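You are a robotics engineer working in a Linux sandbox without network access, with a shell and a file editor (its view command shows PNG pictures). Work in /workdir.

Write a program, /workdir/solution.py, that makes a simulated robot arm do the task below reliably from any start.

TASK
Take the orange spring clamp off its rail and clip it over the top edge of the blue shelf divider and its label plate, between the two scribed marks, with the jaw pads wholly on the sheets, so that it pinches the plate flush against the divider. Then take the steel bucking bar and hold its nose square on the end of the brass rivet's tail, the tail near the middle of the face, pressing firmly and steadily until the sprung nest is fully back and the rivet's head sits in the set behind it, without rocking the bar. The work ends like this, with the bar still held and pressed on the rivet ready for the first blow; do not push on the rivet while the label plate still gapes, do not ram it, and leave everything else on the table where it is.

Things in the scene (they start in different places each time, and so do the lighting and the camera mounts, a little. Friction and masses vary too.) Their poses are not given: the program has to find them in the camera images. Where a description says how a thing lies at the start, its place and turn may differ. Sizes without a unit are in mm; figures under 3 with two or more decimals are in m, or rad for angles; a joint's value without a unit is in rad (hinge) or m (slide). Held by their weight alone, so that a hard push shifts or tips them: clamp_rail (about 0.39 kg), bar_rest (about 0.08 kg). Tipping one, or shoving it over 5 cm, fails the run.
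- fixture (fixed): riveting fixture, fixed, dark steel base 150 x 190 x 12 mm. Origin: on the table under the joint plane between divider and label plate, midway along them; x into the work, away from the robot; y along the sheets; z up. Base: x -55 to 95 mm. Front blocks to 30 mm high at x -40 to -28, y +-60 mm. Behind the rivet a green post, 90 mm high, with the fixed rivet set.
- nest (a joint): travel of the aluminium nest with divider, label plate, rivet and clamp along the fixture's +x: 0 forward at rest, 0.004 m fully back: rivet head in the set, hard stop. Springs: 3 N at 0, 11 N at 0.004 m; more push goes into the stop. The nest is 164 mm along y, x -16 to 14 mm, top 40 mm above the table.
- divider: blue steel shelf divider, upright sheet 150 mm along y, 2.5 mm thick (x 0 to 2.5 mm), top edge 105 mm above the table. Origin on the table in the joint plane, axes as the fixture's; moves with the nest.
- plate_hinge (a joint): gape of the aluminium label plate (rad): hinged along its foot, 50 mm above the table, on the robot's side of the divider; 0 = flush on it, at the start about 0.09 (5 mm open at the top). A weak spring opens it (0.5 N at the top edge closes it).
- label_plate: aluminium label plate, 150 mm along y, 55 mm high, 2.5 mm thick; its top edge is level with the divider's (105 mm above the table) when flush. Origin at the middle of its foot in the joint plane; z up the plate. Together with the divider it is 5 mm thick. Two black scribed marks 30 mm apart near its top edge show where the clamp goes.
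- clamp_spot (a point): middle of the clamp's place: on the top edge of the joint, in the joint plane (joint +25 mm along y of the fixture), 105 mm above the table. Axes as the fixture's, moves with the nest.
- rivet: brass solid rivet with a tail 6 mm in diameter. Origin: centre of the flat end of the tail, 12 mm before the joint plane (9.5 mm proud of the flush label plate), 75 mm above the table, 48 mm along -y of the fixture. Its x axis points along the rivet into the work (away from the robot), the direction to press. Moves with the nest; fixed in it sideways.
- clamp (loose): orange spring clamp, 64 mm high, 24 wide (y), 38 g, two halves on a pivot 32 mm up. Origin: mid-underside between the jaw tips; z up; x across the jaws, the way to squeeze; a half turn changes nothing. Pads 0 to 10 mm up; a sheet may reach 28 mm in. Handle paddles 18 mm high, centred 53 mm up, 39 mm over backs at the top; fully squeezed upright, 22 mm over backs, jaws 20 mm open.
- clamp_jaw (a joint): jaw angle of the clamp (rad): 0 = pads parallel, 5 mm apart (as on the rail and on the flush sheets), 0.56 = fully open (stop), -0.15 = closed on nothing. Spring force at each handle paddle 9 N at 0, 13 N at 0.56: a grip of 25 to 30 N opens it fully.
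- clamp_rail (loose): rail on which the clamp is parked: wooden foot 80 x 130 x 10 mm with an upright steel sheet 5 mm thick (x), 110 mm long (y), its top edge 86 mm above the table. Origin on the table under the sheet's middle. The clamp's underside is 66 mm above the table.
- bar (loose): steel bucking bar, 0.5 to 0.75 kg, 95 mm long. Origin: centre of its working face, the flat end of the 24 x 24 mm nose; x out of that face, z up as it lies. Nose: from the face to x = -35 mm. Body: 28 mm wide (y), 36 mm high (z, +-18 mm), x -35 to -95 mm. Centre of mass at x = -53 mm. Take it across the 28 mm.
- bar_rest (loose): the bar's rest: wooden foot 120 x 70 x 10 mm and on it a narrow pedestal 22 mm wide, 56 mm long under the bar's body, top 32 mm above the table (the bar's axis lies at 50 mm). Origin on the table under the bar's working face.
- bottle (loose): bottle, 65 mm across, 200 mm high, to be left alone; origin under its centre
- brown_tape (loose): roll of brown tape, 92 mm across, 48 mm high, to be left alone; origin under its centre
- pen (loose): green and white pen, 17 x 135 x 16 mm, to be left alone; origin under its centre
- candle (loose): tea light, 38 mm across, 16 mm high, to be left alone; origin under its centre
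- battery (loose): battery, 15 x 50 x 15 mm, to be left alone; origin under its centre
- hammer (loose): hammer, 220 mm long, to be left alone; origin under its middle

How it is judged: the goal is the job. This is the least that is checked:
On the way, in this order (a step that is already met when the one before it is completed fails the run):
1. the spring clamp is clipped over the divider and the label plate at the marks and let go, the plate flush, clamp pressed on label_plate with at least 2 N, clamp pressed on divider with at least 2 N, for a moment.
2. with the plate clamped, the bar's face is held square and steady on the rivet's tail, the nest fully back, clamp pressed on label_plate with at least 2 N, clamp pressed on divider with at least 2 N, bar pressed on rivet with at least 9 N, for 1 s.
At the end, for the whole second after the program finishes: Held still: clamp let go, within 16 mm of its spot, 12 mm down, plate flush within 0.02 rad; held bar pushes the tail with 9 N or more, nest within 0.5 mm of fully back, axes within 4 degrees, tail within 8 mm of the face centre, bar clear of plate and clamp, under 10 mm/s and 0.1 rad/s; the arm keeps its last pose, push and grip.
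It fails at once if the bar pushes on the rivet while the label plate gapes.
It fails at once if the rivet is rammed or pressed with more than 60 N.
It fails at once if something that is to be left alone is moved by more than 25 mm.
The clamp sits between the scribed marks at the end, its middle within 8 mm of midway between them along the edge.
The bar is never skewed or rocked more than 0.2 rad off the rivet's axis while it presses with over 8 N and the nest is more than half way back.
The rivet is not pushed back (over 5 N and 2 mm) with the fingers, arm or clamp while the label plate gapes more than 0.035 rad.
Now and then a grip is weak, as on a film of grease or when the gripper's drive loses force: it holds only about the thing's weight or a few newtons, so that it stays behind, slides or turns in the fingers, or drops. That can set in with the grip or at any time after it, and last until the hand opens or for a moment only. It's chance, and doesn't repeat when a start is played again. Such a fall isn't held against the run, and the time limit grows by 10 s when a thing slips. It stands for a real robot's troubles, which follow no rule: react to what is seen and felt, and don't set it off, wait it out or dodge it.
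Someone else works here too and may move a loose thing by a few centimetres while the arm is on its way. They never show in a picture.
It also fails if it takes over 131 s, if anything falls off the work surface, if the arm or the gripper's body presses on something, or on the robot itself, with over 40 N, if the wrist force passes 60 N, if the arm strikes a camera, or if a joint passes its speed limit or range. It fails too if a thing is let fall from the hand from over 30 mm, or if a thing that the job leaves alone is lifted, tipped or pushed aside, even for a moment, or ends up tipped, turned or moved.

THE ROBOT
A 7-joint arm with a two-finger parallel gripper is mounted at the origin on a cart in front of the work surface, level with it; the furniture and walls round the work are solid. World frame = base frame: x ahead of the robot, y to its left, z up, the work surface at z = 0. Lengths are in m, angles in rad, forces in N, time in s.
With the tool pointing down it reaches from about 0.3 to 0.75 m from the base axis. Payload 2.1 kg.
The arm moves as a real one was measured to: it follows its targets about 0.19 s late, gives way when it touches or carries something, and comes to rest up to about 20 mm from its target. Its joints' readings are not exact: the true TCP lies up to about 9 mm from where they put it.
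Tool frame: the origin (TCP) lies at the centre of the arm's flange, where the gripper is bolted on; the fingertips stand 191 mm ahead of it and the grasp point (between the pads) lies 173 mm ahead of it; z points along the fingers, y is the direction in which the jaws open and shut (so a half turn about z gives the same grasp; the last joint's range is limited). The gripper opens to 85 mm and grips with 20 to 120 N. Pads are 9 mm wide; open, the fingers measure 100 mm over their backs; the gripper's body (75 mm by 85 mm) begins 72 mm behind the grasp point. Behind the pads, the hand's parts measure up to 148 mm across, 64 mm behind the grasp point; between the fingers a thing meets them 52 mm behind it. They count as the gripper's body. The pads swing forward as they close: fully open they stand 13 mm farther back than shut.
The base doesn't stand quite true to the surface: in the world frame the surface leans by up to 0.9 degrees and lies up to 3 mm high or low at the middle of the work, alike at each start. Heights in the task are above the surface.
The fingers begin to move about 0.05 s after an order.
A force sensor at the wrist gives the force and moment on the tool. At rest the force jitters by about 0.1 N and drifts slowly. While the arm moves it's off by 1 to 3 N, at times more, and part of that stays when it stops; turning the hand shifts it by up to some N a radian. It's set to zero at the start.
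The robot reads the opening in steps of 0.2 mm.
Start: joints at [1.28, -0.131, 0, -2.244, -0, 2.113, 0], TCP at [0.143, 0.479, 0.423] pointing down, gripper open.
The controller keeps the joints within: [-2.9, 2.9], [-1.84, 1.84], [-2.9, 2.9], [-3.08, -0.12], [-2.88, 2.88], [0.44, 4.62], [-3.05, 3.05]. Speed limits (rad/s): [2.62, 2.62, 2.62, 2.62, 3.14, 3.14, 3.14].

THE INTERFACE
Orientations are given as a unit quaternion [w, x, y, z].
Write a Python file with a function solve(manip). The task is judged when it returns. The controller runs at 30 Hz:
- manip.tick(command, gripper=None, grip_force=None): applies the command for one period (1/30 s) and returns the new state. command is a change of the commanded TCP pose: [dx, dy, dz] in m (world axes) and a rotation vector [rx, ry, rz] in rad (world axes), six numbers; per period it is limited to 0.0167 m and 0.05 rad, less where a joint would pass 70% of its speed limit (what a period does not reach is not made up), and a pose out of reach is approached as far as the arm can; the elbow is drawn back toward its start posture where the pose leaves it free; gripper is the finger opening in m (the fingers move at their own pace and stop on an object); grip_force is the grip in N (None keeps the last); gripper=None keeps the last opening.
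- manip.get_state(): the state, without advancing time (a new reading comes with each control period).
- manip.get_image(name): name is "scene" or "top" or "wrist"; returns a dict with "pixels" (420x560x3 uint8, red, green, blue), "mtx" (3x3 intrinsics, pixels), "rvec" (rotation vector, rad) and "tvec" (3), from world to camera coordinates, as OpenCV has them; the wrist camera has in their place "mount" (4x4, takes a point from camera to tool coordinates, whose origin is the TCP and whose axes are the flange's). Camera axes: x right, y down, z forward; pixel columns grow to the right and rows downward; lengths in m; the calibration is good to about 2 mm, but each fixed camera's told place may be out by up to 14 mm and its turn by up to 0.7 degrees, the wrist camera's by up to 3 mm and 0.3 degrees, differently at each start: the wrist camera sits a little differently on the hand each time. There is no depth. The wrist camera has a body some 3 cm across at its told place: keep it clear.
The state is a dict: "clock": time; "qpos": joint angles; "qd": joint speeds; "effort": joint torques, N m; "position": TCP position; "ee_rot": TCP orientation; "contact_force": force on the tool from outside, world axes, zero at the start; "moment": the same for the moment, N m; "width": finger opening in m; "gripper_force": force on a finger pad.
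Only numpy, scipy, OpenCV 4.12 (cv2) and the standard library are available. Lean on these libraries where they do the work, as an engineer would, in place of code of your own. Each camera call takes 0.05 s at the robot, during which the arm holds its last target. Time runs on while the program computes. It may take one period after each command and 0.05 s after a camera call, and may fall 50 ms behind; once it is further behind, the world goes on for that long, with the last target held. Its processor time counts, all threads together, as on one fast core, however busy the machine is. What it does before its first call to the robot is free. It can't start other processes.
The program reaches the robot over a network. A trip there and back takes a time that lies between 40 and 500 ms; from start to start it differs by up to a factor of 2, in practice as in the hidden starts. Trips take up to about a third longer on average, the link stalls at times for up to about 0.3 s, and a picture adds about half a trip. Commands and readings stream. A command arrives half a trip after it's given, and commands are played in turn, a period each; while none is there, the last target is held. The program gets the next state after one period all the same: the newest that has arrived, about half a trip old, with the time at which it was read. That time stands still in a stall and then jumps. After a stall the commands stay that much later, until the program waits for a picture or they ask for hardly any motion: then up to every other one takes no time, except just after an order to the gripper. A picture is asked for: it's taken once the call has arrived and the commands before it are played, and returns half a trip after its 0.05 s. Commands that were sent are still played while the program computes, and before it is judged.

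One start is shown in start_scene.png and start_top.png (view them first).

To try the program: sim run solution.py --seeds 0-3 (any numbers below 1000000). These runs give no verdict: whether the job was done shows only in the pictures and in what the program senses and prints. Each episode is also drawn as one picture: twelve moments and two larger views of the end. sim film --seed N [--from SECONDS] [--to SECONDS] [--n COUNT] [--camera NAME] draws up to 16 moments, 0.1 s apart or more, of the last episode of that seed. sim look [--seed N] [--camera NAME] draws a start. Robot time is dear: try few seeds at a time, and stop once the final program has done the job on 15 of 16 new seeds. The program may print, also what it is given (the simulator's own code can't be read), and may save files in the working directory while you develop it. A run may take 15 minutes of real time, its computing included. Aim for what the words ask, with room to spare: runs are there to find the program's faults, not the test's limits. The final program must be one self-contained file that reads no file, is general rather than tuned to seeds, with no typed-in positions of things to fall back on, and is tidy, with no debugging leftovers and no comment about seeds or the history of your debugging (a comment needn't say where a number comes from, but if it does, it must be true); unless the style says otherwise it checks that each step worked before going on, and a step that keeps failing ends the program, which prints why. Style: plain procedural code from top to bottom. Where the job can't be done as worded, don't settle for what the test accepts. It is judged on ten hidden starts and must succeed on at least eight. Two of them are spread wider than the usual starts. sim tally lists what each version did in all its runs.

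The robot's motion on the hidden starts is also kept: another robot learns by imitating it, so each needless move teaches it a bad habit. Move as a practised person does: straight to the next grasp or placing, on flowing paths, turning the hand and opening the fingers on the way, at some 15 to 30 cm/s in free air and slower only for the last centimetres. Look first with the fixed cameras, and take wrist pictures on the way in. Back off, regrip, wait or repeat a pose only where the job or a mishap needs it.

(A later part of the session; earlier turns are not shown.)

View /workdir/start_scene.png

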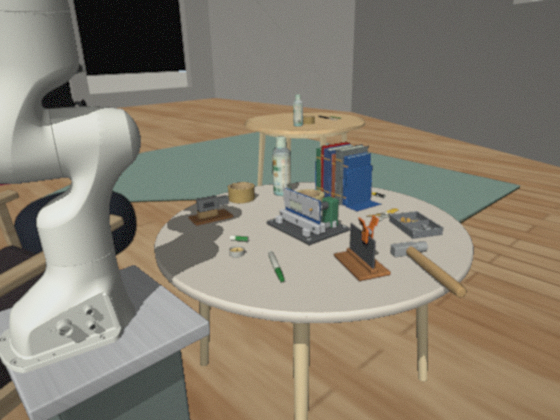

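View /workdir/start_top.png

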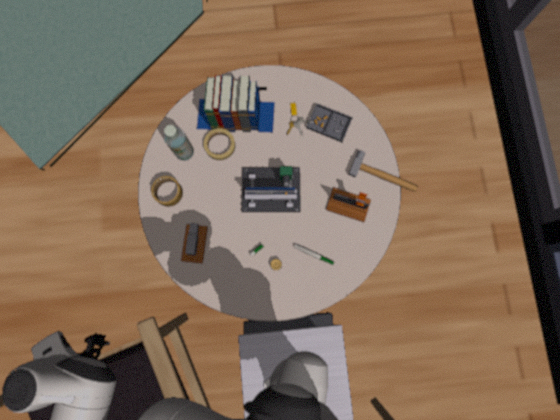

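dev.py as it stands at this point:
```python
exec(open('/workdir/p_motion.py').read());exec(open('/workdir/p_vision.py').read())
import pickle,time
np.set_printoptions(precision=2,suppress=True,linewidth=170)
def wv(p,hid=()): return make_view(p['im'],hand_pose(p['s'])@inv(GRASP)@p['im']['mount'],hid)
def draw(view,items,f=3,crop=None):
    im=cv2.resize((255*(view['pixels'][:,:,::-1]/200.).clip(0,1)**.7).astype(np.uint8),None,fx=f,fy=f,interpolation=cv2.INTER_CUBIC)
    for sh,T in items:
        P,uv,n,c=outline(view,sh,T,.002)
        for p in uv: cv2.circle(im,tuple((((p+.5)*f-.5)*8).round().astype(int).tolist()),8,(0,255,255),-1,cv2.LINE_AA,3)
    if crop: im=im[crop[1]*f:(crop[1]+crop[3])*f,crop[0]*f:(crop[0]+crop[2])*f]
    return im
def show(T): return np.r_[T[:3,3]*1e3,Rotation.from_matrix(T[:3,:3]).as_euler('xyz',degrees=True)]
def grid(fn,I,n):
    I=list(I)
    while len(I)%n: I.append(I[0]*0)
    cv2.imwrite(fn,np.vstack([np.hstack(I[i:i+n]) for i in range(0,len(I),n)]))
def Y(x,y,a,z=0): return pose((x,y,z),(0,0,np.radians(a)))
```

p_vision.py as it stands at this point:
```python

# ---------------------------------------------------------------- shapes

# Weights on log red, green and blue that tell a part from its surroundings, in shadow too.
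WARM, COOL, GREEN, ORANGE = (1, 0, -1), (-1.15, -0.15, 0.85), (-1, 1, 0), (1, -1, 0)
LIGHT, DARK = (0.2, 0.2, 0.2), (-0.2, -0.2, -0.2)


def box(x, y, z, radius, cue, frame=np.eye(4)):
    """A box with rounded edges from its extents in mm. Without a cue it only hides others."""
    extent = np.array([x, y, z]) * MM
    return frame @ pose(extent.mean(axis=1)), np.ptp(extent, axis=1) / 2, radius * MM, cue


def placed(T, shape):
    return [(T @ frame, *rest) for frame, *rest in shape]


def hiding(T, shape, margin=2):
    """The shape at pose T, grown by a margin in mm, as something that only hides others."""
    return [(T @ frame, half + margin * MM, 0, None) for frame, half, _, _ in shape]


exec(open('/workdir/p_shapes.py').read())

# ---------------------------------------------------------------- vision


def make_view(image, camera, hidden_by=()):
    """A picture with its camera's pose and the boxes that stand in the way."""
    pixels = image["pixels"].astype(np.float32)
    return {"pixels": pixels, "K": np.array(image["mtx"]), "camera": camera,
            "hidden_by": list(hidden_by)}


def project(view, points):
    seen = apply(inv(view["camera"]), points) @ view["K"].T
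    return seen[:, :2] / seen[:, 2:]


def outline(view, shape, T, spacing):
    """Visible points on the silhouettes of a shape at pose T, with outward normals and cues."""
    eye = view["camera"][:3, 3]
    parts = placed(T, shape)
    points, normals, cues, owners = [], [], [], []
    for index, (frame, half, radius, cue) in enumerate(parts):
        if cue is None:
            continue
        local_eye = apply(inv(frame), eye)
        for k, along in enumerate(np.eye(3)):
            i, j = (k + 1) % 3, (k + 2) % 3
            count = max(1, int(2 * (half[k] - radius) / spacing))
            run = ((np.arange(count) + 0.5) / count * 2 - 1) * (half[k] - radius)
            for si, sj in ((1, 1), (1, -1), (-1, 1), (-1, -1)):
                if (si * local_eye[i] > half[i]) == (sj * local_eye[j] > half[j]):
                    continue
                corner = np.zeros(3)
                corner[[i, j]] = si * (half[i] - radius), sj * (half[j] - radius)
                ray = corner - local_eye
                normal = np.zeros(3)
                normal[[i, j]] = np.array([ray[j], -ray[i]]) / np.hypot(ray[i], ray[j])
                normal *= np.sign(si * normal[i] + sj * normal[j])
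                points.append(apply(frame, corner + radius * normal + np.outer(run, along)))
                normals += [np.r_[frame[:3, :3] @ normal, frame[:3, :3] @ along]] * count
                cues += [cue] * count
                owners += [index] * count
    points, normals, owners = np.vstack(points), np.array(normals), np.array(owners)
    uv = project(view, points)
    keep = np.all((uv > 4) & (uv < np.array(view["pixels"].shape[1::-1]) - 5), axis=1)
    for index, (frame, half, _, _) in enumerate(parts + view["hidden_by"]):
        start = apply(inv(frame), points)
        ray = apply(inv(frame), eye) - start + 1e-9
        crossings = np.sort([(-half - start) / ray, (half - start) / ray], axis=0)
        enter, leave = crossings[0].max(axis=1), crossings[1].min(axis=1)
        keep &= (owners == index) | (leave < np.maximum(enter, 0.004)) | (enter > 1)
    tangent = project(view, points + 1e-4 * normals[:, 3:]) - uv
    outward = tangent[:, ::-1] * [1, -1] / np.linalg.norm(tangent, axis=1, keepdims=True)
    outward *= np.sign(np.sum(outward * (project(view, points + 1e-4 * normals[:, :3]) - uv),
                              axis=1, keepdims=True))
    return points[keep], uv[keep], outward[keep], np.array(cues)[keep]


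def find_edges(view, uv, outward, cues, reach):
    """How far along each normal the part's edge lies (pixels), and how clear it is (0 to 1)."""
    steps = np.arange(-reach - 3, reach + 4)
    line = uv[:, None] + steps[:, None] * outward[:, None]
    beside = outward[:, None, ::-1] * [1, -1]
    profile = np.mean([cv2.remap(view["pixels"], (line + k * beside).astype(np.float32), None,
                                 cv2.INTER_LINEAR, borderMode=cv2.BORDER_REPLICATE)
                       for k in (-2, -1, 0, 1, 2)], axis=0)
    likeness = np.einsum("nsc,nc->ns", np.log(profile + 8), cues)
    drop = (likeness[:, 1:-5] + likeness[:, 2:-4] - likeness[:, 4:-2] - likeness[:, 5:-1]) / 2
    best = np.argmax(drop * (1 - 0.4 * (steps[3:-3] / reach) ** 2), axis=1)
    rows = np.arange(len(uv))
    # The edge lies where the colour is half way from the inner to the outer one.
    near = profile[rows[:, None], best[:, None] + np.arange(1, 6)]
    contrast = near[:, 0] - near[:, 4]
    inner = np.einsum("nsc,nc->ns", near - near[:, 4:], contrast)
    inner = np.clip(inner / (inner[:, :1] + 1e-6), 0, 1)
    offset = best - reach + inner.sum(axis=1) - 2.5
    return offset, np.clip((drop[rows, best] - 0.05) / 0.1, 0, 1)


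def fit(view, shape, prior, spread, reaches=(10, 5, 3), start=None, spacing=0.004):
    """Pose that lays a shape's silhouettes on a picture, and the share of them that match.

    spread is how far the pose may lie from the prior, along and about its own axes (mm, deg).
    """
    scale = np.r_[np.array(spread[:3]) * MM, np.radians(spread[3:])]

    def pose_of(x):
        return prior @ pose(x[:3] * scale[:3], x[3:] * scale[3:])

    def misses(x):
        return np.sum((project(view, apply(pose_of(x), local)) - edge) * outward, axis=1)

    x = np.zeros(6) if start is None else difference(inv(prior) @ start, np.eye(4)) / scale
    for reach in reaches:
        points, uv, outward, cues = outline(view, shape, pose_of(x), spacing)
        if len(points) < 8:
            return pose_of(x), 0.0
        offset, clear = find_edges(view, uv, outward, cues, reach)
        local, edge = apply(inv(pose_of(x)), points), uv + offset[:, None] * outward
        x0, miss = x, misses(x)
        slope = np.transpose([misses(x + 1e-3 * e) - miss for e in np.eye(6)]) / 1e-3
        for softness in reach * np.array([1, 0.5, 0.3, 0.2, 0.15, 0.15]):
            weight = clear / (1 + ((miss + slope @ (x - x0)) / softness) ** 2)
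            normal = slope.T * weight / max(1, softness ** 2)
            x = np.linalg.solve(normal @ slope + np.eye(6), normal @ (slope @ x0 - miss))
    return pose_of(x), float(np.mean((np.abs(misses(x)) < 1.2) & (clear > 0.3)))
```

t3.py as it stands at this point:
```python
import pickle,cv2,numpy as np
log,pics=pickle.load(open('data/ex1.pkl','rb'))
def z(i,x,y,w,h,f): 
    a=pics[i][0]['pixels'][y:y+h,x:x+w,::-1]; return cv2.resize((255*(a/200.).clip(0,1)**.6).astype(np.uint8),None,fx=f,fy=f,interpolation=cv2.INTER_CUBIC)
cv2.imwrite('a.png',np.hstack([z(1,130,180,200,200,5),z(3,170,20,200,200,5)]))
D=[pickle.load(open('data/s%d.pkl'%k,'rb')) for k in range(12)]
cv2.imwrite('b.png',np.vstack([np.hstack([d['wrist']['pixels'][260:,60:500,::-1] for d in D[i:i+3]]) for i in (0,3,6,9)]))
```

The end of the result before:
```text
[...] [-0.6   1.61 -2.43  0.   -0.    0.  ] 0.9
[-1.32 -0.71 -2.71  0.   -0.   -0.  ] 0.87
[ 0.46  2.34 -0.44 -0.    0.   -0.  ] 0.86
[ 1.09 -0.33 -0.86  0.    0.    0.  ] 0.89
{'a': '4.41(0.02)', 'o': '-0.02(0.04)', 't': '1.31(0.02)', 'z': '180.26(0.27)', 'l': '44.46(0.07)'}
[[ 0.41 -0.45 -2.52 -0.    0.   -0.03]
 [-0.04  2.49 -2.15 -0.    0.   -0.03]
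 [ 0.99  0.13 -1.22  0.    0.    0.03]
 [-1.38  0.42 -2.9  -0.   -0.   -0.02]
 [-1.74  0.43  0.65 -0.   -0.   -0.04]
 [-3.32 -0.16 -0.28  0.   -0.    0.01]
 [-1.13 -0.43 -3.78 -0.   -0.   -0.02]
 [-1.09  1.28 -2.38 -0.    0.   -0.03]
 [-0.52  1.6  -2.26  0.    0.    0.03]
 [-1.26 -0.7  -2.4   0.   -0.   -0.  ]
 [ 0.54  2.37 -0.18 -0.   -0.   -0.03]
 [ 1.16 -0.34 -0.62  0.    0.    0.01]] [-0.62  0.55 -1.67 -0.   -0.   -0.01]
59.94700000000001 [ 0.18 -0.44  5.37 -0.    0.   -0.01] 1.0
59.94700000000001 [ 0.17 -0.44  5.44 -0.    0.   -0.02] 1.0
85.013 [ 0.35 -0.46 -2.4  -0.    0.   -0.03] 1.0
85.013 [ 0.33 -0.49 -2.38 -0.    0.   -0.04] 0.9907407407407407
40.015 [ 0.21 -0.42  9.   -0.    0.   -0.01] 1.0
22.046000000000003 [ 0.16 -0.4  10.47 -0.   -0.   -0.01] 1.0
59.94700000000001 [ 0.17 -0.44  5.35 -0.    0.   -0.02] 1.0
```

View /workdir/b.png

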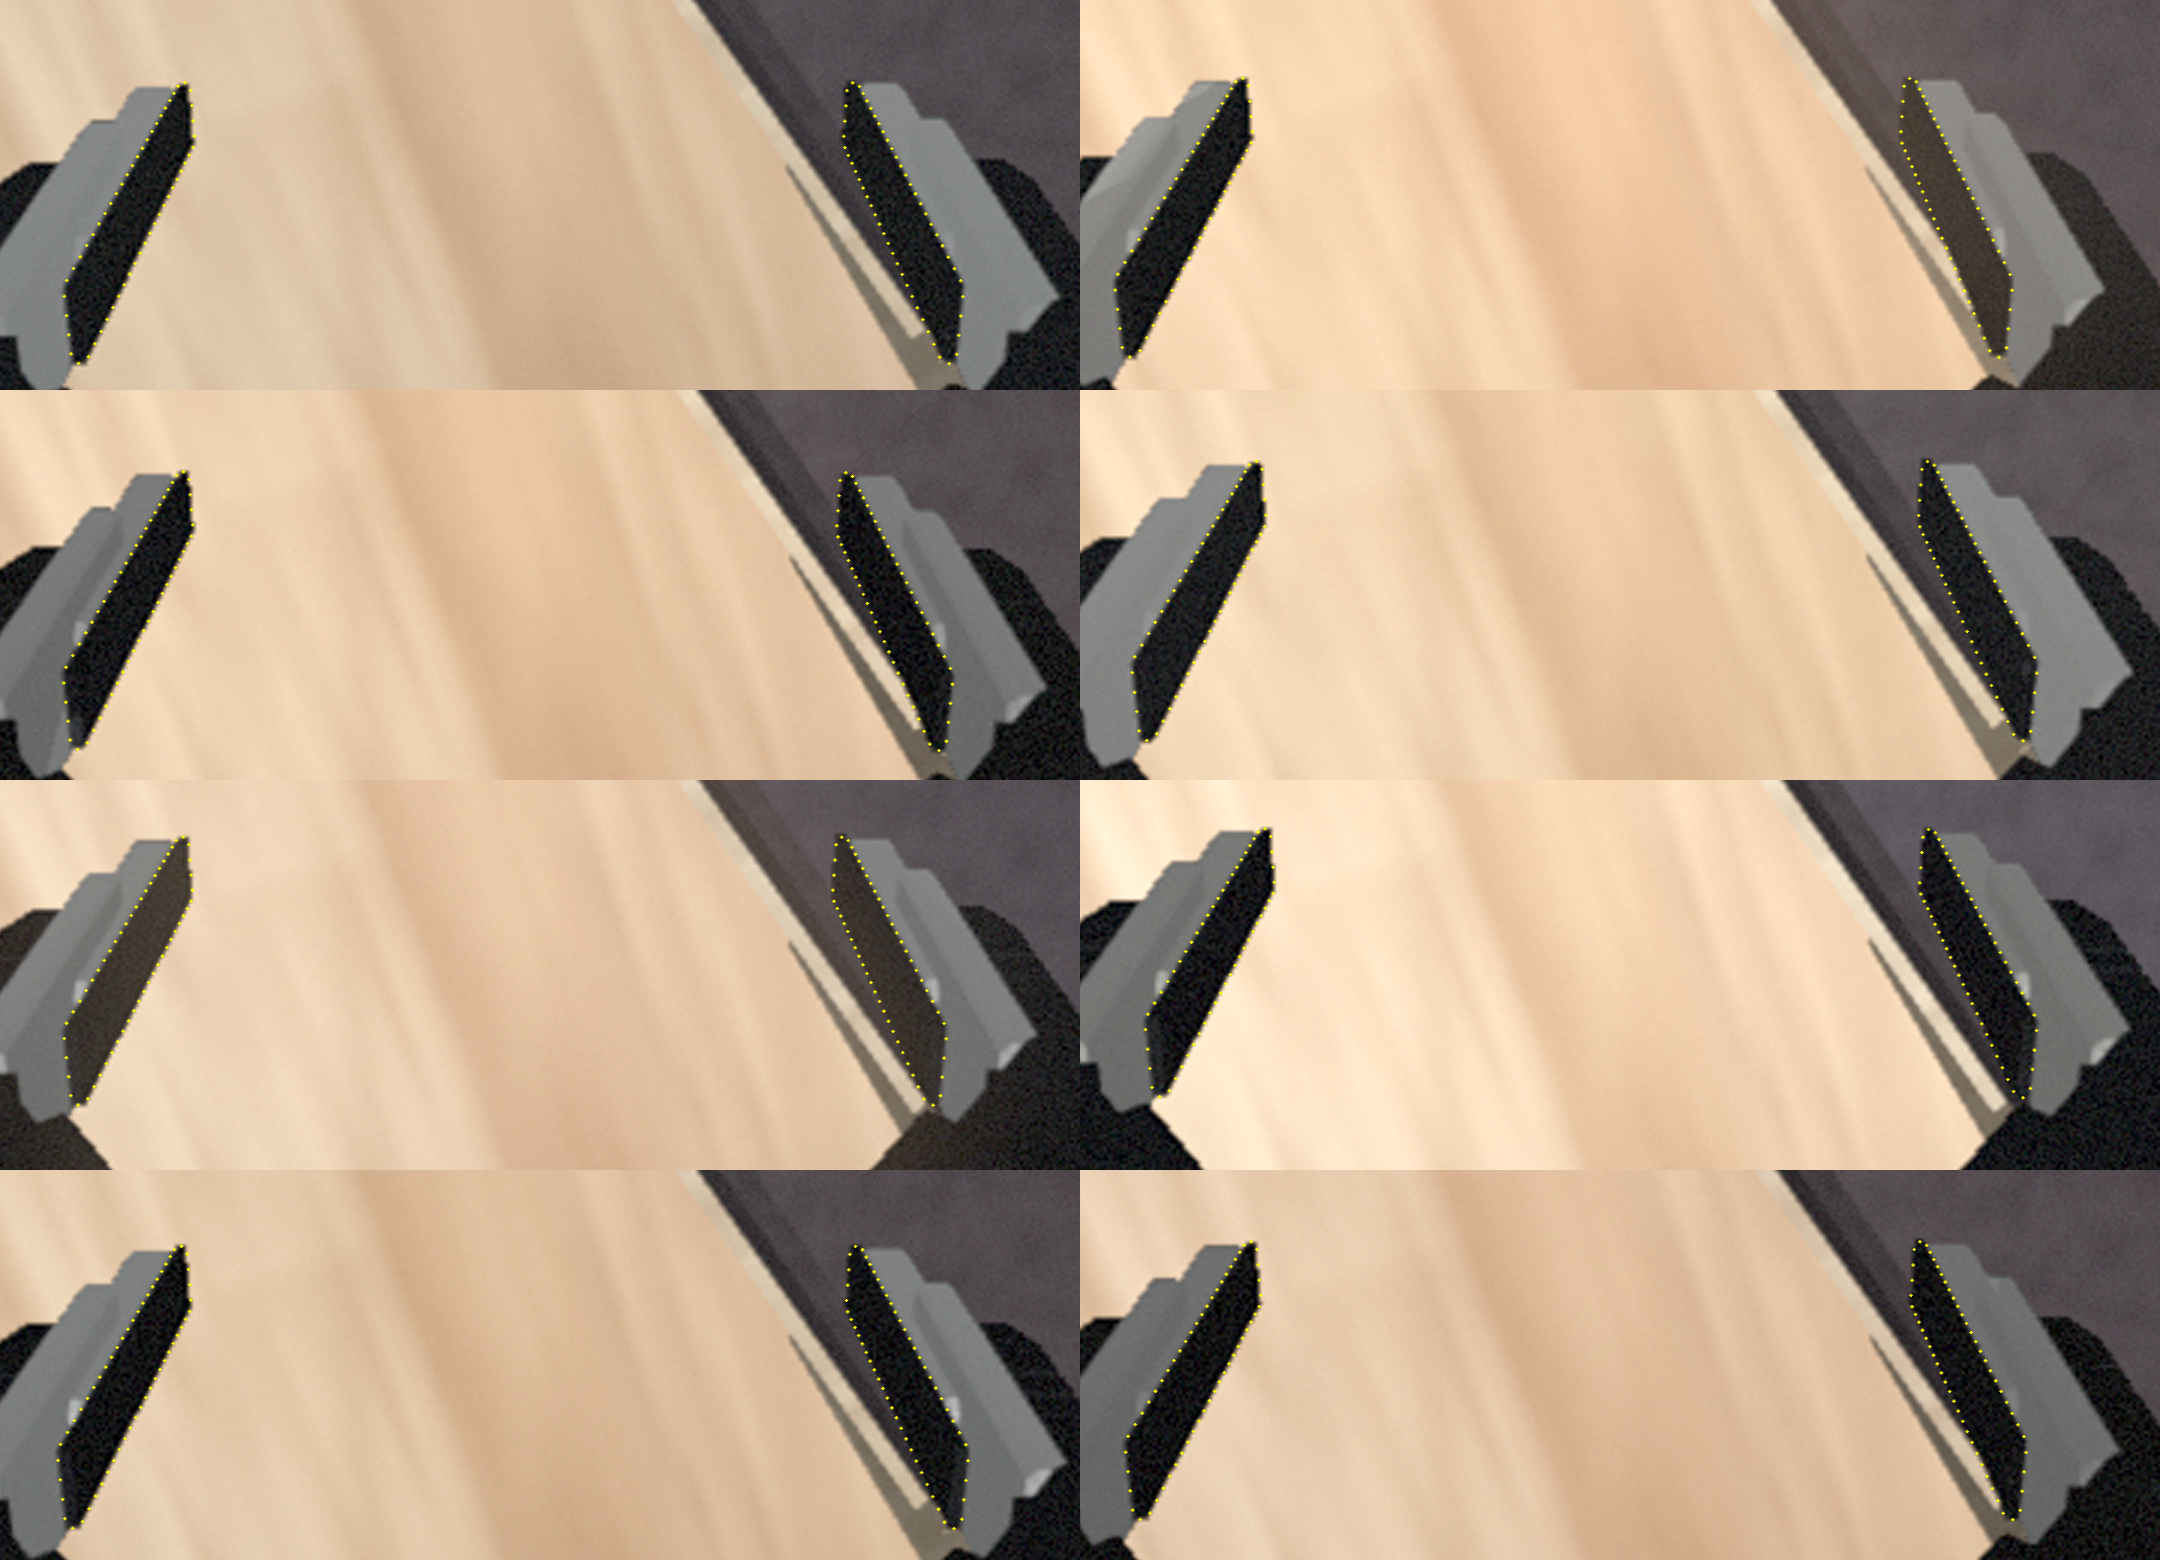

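```bash
cd /workdir; python3 - <<'E'
s=open('p_vision.py').read()
s=s.replace('''WARM, COOL, GREEN, ORANGE = (1, 0, -1), (-1.15, -0.15, 0.85), (-1, 1, 0), (1, -1, 0)
LIGHT, DARK = (0.2, 0.2, 0.2), (-0.2, -0.2, -0.2)''','''WOOD, ORANGE, GREEN, BLUE = (1, 0, -1), (1, -1, 0), (-1, 1, 0), (-0.6, 0, 0.6)
STEEL, DARK_STEEL = (-1, 0, 1), (-1.1, -0.1, 0.9)
LIGHT, BLACK = (0.2, 0.2, 0.2), (-0.2, -0.2, -0.2)''')
a=s.index('    for index, (frame, half, _, _) in enumerate(parts + view');b=s.index('    tangent = project')
s=s[:a]+'''    for index, (frame, half, _, cue) in enumerate(parts + view["hidden_by"]):
        start = apply(inv(frame), points + 0.0005 * normals[:, :3])
        ray = apply(inv(frame), eye) - start + 1e-9
        crossings = np.sort([(-half - start) / ray, (half - start) / ray], axis=0)
        enter, leave = crossings[0].max(axis=1), crossings[1].min(axis=1)
        # An edge shows neither behind another part nor against one of its own colour.
        alike = np.all(cues == cue, axis=1) if cue else False
        keep &= (owners == index) | (leave < enter) | (enter > 1) | ((leave < 0.004) & ~alike)
'''.replace('if cue else False','if cue else np.False_')+s[b:]
s=s.replace("points, normals, owners = np.vstack(points), np.array(normals), np.array(owners)","points = np.vstack(points)\n    normals, cues, owners = np.array(normals), np.array(cues), np.array(owners)").replace("np.array(cues)[keep]","cues[keep]")
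s+='''

def likeness_at(view, points, cue):
    """How much the picture at world points looks like a cue; points may form a grid."""
    uv = project(view, points.reshape(-1, 3)).reshape(-1, points.shape[-2], 2)
    colours = cv2.remap(view["smooth"], uv.astype(np.float32), None, cv2.INTER_LINEAR,
                        borderMode=cv2.BORDER_REPLICATE)
    return (np.log(colours + 8) @ np.float32(cue)).reshape(points.shape[:-1])


def plate_poses(view, plate, centre, radius, yaws, cell=0.003):
    """Level poses near a centre at which a flat box's rim stands out, the best first."""
    frame, half, _, cue = plate
    band, inside = 0.008, int(radius / cell)
    rim = int((np.hypot(*half[:2]) + band) / cell)
    ticks = np.arange(-inside - rim, inside + rim + 1) * cell
    grid = np.stack(np.meshgrid(ticks, ticks, [frame[2, 3] + half[2]], indexing="ij"), -1)[:, :, 0]
    picture = likeness_at(view, grid + [*centre[:2], 0], cue)
    picture = np.clip(picture - np.median(picture[rim:-rim, rim:-rim]), 0, 0.45)
    offsets = grid[inside:-inside, inside:-inside, :2]
    scores = []
    for yaw in yaws:
        beyond = (np.abs(offsets @ pose(turn=(0, 0, yaw))[:2, :2]) - half[:2]).max(axis=2)
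        inner, outer = (beyond > -band) & (beyond < 0), (beyond > 0) & (beyond < band)
        template = np.float32(inner / inner.sum() - outer / outer.sum())
        scores.append(cv2.matchTemplate(picture, template, cv2.TM_CCORR))
    best, which = np.max(scores, axis=0), np.argmax(scores, axis=0)
    peaks = np.argwhere(best == cv2.dilate(best, np.ones((31, 31))))
    peaks = sorted(peaks.tolist(), key=lambda peak: -best[tuple(peak)])
    return [pose((centre[0] + (i - inside) * cell, centre[1] + (j - inside) * cell, 0),
                 (0, 0, yaws[which[i, j]])) @ pose(-frame[:3, 3] * [1, 1, 0]) for i, j in peaks]


def heading(T):
    return np.arctan2(T[1, 0], T[0, 0])


def locate(view, shape, guess, radius, turn):
    """Find a thing that stands on a flat foot, within a radius and a turn of a guess."""
    yaws = heading(guess) + np.arange(-turn, turn + 0.01, 0.06)
    best = guess, 0.0
    for rough in plate_poses(view, shape[0], (guess @ shape[0][0])[:3, 3], radius, yaws)[:3]:
        found = fit(view, shape, rough, (10, 10, 6, 1, 1, 4), (12, 8, 5, 3, 3))
        best = max(best, found, key=lambda result: result[1])
        if best[1] > GOOD_MATCH:
            break
    return best


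def clamp_along(view, edge, length):
    """Rough pose of the clamp on an edge; edge is the clamp's pose when it sits midway."""
    places = np.arange(-length / 2, length / 2 + 1)
    paddles = np.array([(x * side, y, z) for side in (1, -1) for y in (-9, -3, 3, 9)
                        for x, z in ((13.5, 46), (15, 52), (17, 59))])
    points = apply(edge, (paddles + places[:, None, None] * [0, 1, 0]) * MM)
    return edge @ shift(y=places[np.argmax(likeness_at(view, points, ORANGE).mean(axis=1))])


def survey(manip):
    """Rough poses of the fixture, the rail, the clamp and the bar's rest, from the top camera."""
    image = manip.get_image("top")
    view = make_view(image, inv(pose(np.ravel(image["tvec"]), np.ravel(image["rvec"]))))
    fixture = plate_poses(view, FIXTURE[0], WORK_MIDDLE, 0.25, np.arange(-0.8, 0.81, 0.08), 0.004)[0]
    foot = box((-62, 62), (-37, 37), (0, 10), 0, WOOD)
    feet = plate_poses(view, foot, WORK_MIDDLE, 0.4, np.arange(-1.5, 1.6, 0.1), 0.004)[:2]
    # The bar covers much more of its wooden foot than the clamp does of the rail's.
    middle = np.mgrid[-40:41:4, -24:25:4, 10:11].reshape(3, -1).T * MM
    rest, rail = sorted(feet, key=lambda T: likeness_at(view, apply(T, middle), WOOD).mean())
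    fixture, rail, rest = [
        fit(view, shape, T, (10, 10, 0.1, 0.1, 0.1, 5), (3, 2, 2))[0] for shape, T in
        ((FIXTURE[:1], fixture), (RAIL[:1], rail @ pose(turn=(0, 0, np.pi / 2))),
         (REST, rest @ shift(x=55)))]
    return fixture, rail, clamp_along(view, rail @ shift(z=66), 100), rest
'''
s=s.replace('''return {"pixels": pixels, "K": np.array(image["mtx"]), "camera": camera,
            "hidden_by": list(hidden_by)}''','''return {"pixels": pixels, "smooth": cv2.GaussianBlur(pixels, (3, 3), 0),
            "K": np.array(image["mtx"]), "camera": camera, "hidden_by": list(hidden_by)}''')
s=s.replace("# ---------------------------------------------------------------- vision\n","""# ---------------------------------------------------------------- vision

GOOD_MATCH = 0.6        # share of a shape's outline that must lie on edges in the picture
WORK_MIDDLE = (0.53, 0)  # middle of the arm's reach, round which the top picture is searched
""")
open('p_vision.py','w').write(s)
E
cat > p_shapes.py <<'E'
FIXTURE = [box((-55, 95), (-95, 95), (0, 12), 3.5, DARK_STEEL),     # base
           box((-16, 14), (-82, 82), (15, 40), 3.5, LIGHT),         # nest
           box((0, 2.5), (-75, 75), (35, 105), 1, BLUE),            # divider
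           box((-7.5, -2.5), (-75, 75), (50, 105), 0, None),        # label plate
           box((49, 76), (-67.8, -28.2), (12, 90), 2, GREEN),       # post
           box((10, 49), (-60, -36), (63, 87), 0, None),            # rivet set
           box((-40, -28), (-70, -50), (12, 30), 3, LIGHT),         # guide blocks
           box((-40, -28), (50, 70), (12, 30), 3, LIGHT),
           box((55.5, 67.5), (50, 70), (12, 30), 3, LIGHT)]
RAIL = [box((-40, 40), (-65, 65), (0, 10), 3.3, WOOD),
        box((-2.5, 2.5), (-55, 55), (20, 86), 1.4, DARK_STEEL)]
REST = [box((-115, 5), (-35, 35), (0, 10), 3.3, WOOD)]
BAR = [box((-95, -35), (-14, 14), (-18, 18), 3.5, STEEL),
       box((-37, 0), (-12, 12), (-12, 12), 1.5, STEEL)]


def clamp_shape(jaw):
    """Pad, jaw, neck and paddle of each half of the clamp at a jaw angle."""
    shape = []
    for side in (0, np.pi):
        lower = pose((0, 0, 0.032), (0, 0, side)) @ pose(turn=(0, -jaw / 2, 0))
        upper = lower @ pose(turn=(0, 0.28, 0))
        shape += [box((2.5, 7.3), (-10.8, 10.8), (-32, -22), 0.5, BLACK, lower),
                  box((4.5, 8.7), (-10, 10), (-25.2, 3), 1, ORANGE, lower),
                  box((4.3, 7.6), (-10, 10), (0, 15), 1, ORANGE, upper),
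                  box((7.2, 11), (-12, 12), (15.2, 33), 1.3, ORANGE, upper)]
    return shape + [box((-3.5, 3.5), (-12, 12), (28.5, 35.5), 0, None)]


def finger_shape(width):
    """The black pads, and the fingers and knuckles behind them, in the hand frame."""
    half, tip = width / MM / 2, 18.5 - 13.3 * (max(width, 0) / 0.0855) ** 2.6
    pads, backs = [], []
    for side in (1, -1):
        pads.append(box((-4.4, 4.4), (side * half, side * (half + 1.3)), (tip - 44.4, tip), 0, BLACK))
        backs += [box((-7, 7), (side * (half - 1), side * (half + 13)), (tip - 48, tip + 2), 0, None),
                  box((-12, 12), (side * (half + 6), side * (half + 20)), (tip - 55, tip - 20), 0, None),
                  box((-20, 20), (side * (half - 3), side * 78), (-85, tip - 55), 0, None)]
    return pads, backs
E
cat > t11.py <<'E'
exec(open('dev.py').read())
D=[pickle.load(open('data/s%d.pkl'%k,'rb')) for k in range(12)];I=[]
class M:
    def get_image(s,n): return d[n]
for d in D:
    t=time.time();f,r,c,b=survey(M());t=time.time()-t;im=d['top'];v=make_view(im,inv(pose(im['tvec'],im['rvec'])))
    print(*[show(x)[[0,1,5]].round() for x in (f,r,c,b)],round(t,2))
    I.append(draw(v,[(FIXTURE[:1],f),(RAIL[:1],r),(clamp_shape(0)[3::4],c),(REST+placed(shift(z=50),BAR),b)],2,(145,120,270,190)))
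grid('a.png',I,4)
E
python3 t11.py
```

View /workdir/a.png

```text
[550.  71. -13.] [ 422. -147.   26.] [ 417. -137.   26.] [503. 282. -21.] 0.16
[583.  87.  11.] [ 541. -127. -180.] [ 541. -139. -180.] [551. 247.   2.] 0.22
[663.   4. -11.] [ 504. -138.    7.] [ 505. -142.    7.] [577. 230. -14.] 0.19
[582.  51.   2.] [ 502. -269.  149.] [ 509. -258.  149.] [422. 242.   0.] 0.25
[531.  53. -11.] [ 469. -156.  159.] [ 478. -134.  159.] [450. 126.  -2.] 0.14
[641.  -7.  -6.] [555. 202. 175.] [556. 221. 175.] [ 466. -120.  -11.] 0.33
[623. -86.  -3.] [454. 305. 179.] [454. 322. 179.] [ 513. -276.   15.] 0.17
[580. -27.  -7.] [ 497. -283.  170.] [ 496. -285.  170.] [518. 324.  -8.] 0.11
[601. -37.   7.] [503. 176. 168.] [506. 191. 168.] [ 497. -233.  -10.] 0.24
[642.   4.   7.] [543. 202. 175.] [545. 225. 175.] [ 569. -195.  -18.] 0.21
[627. -91.  -9.] [ 453. -132.    0.] [ 453. -118.    0.] [442. 224.  -7.] 0.12
[620.  -2. -12.] [505. 145. 131.] [492. 133. 131.] [ 545. -231.    1.] 0.16
```

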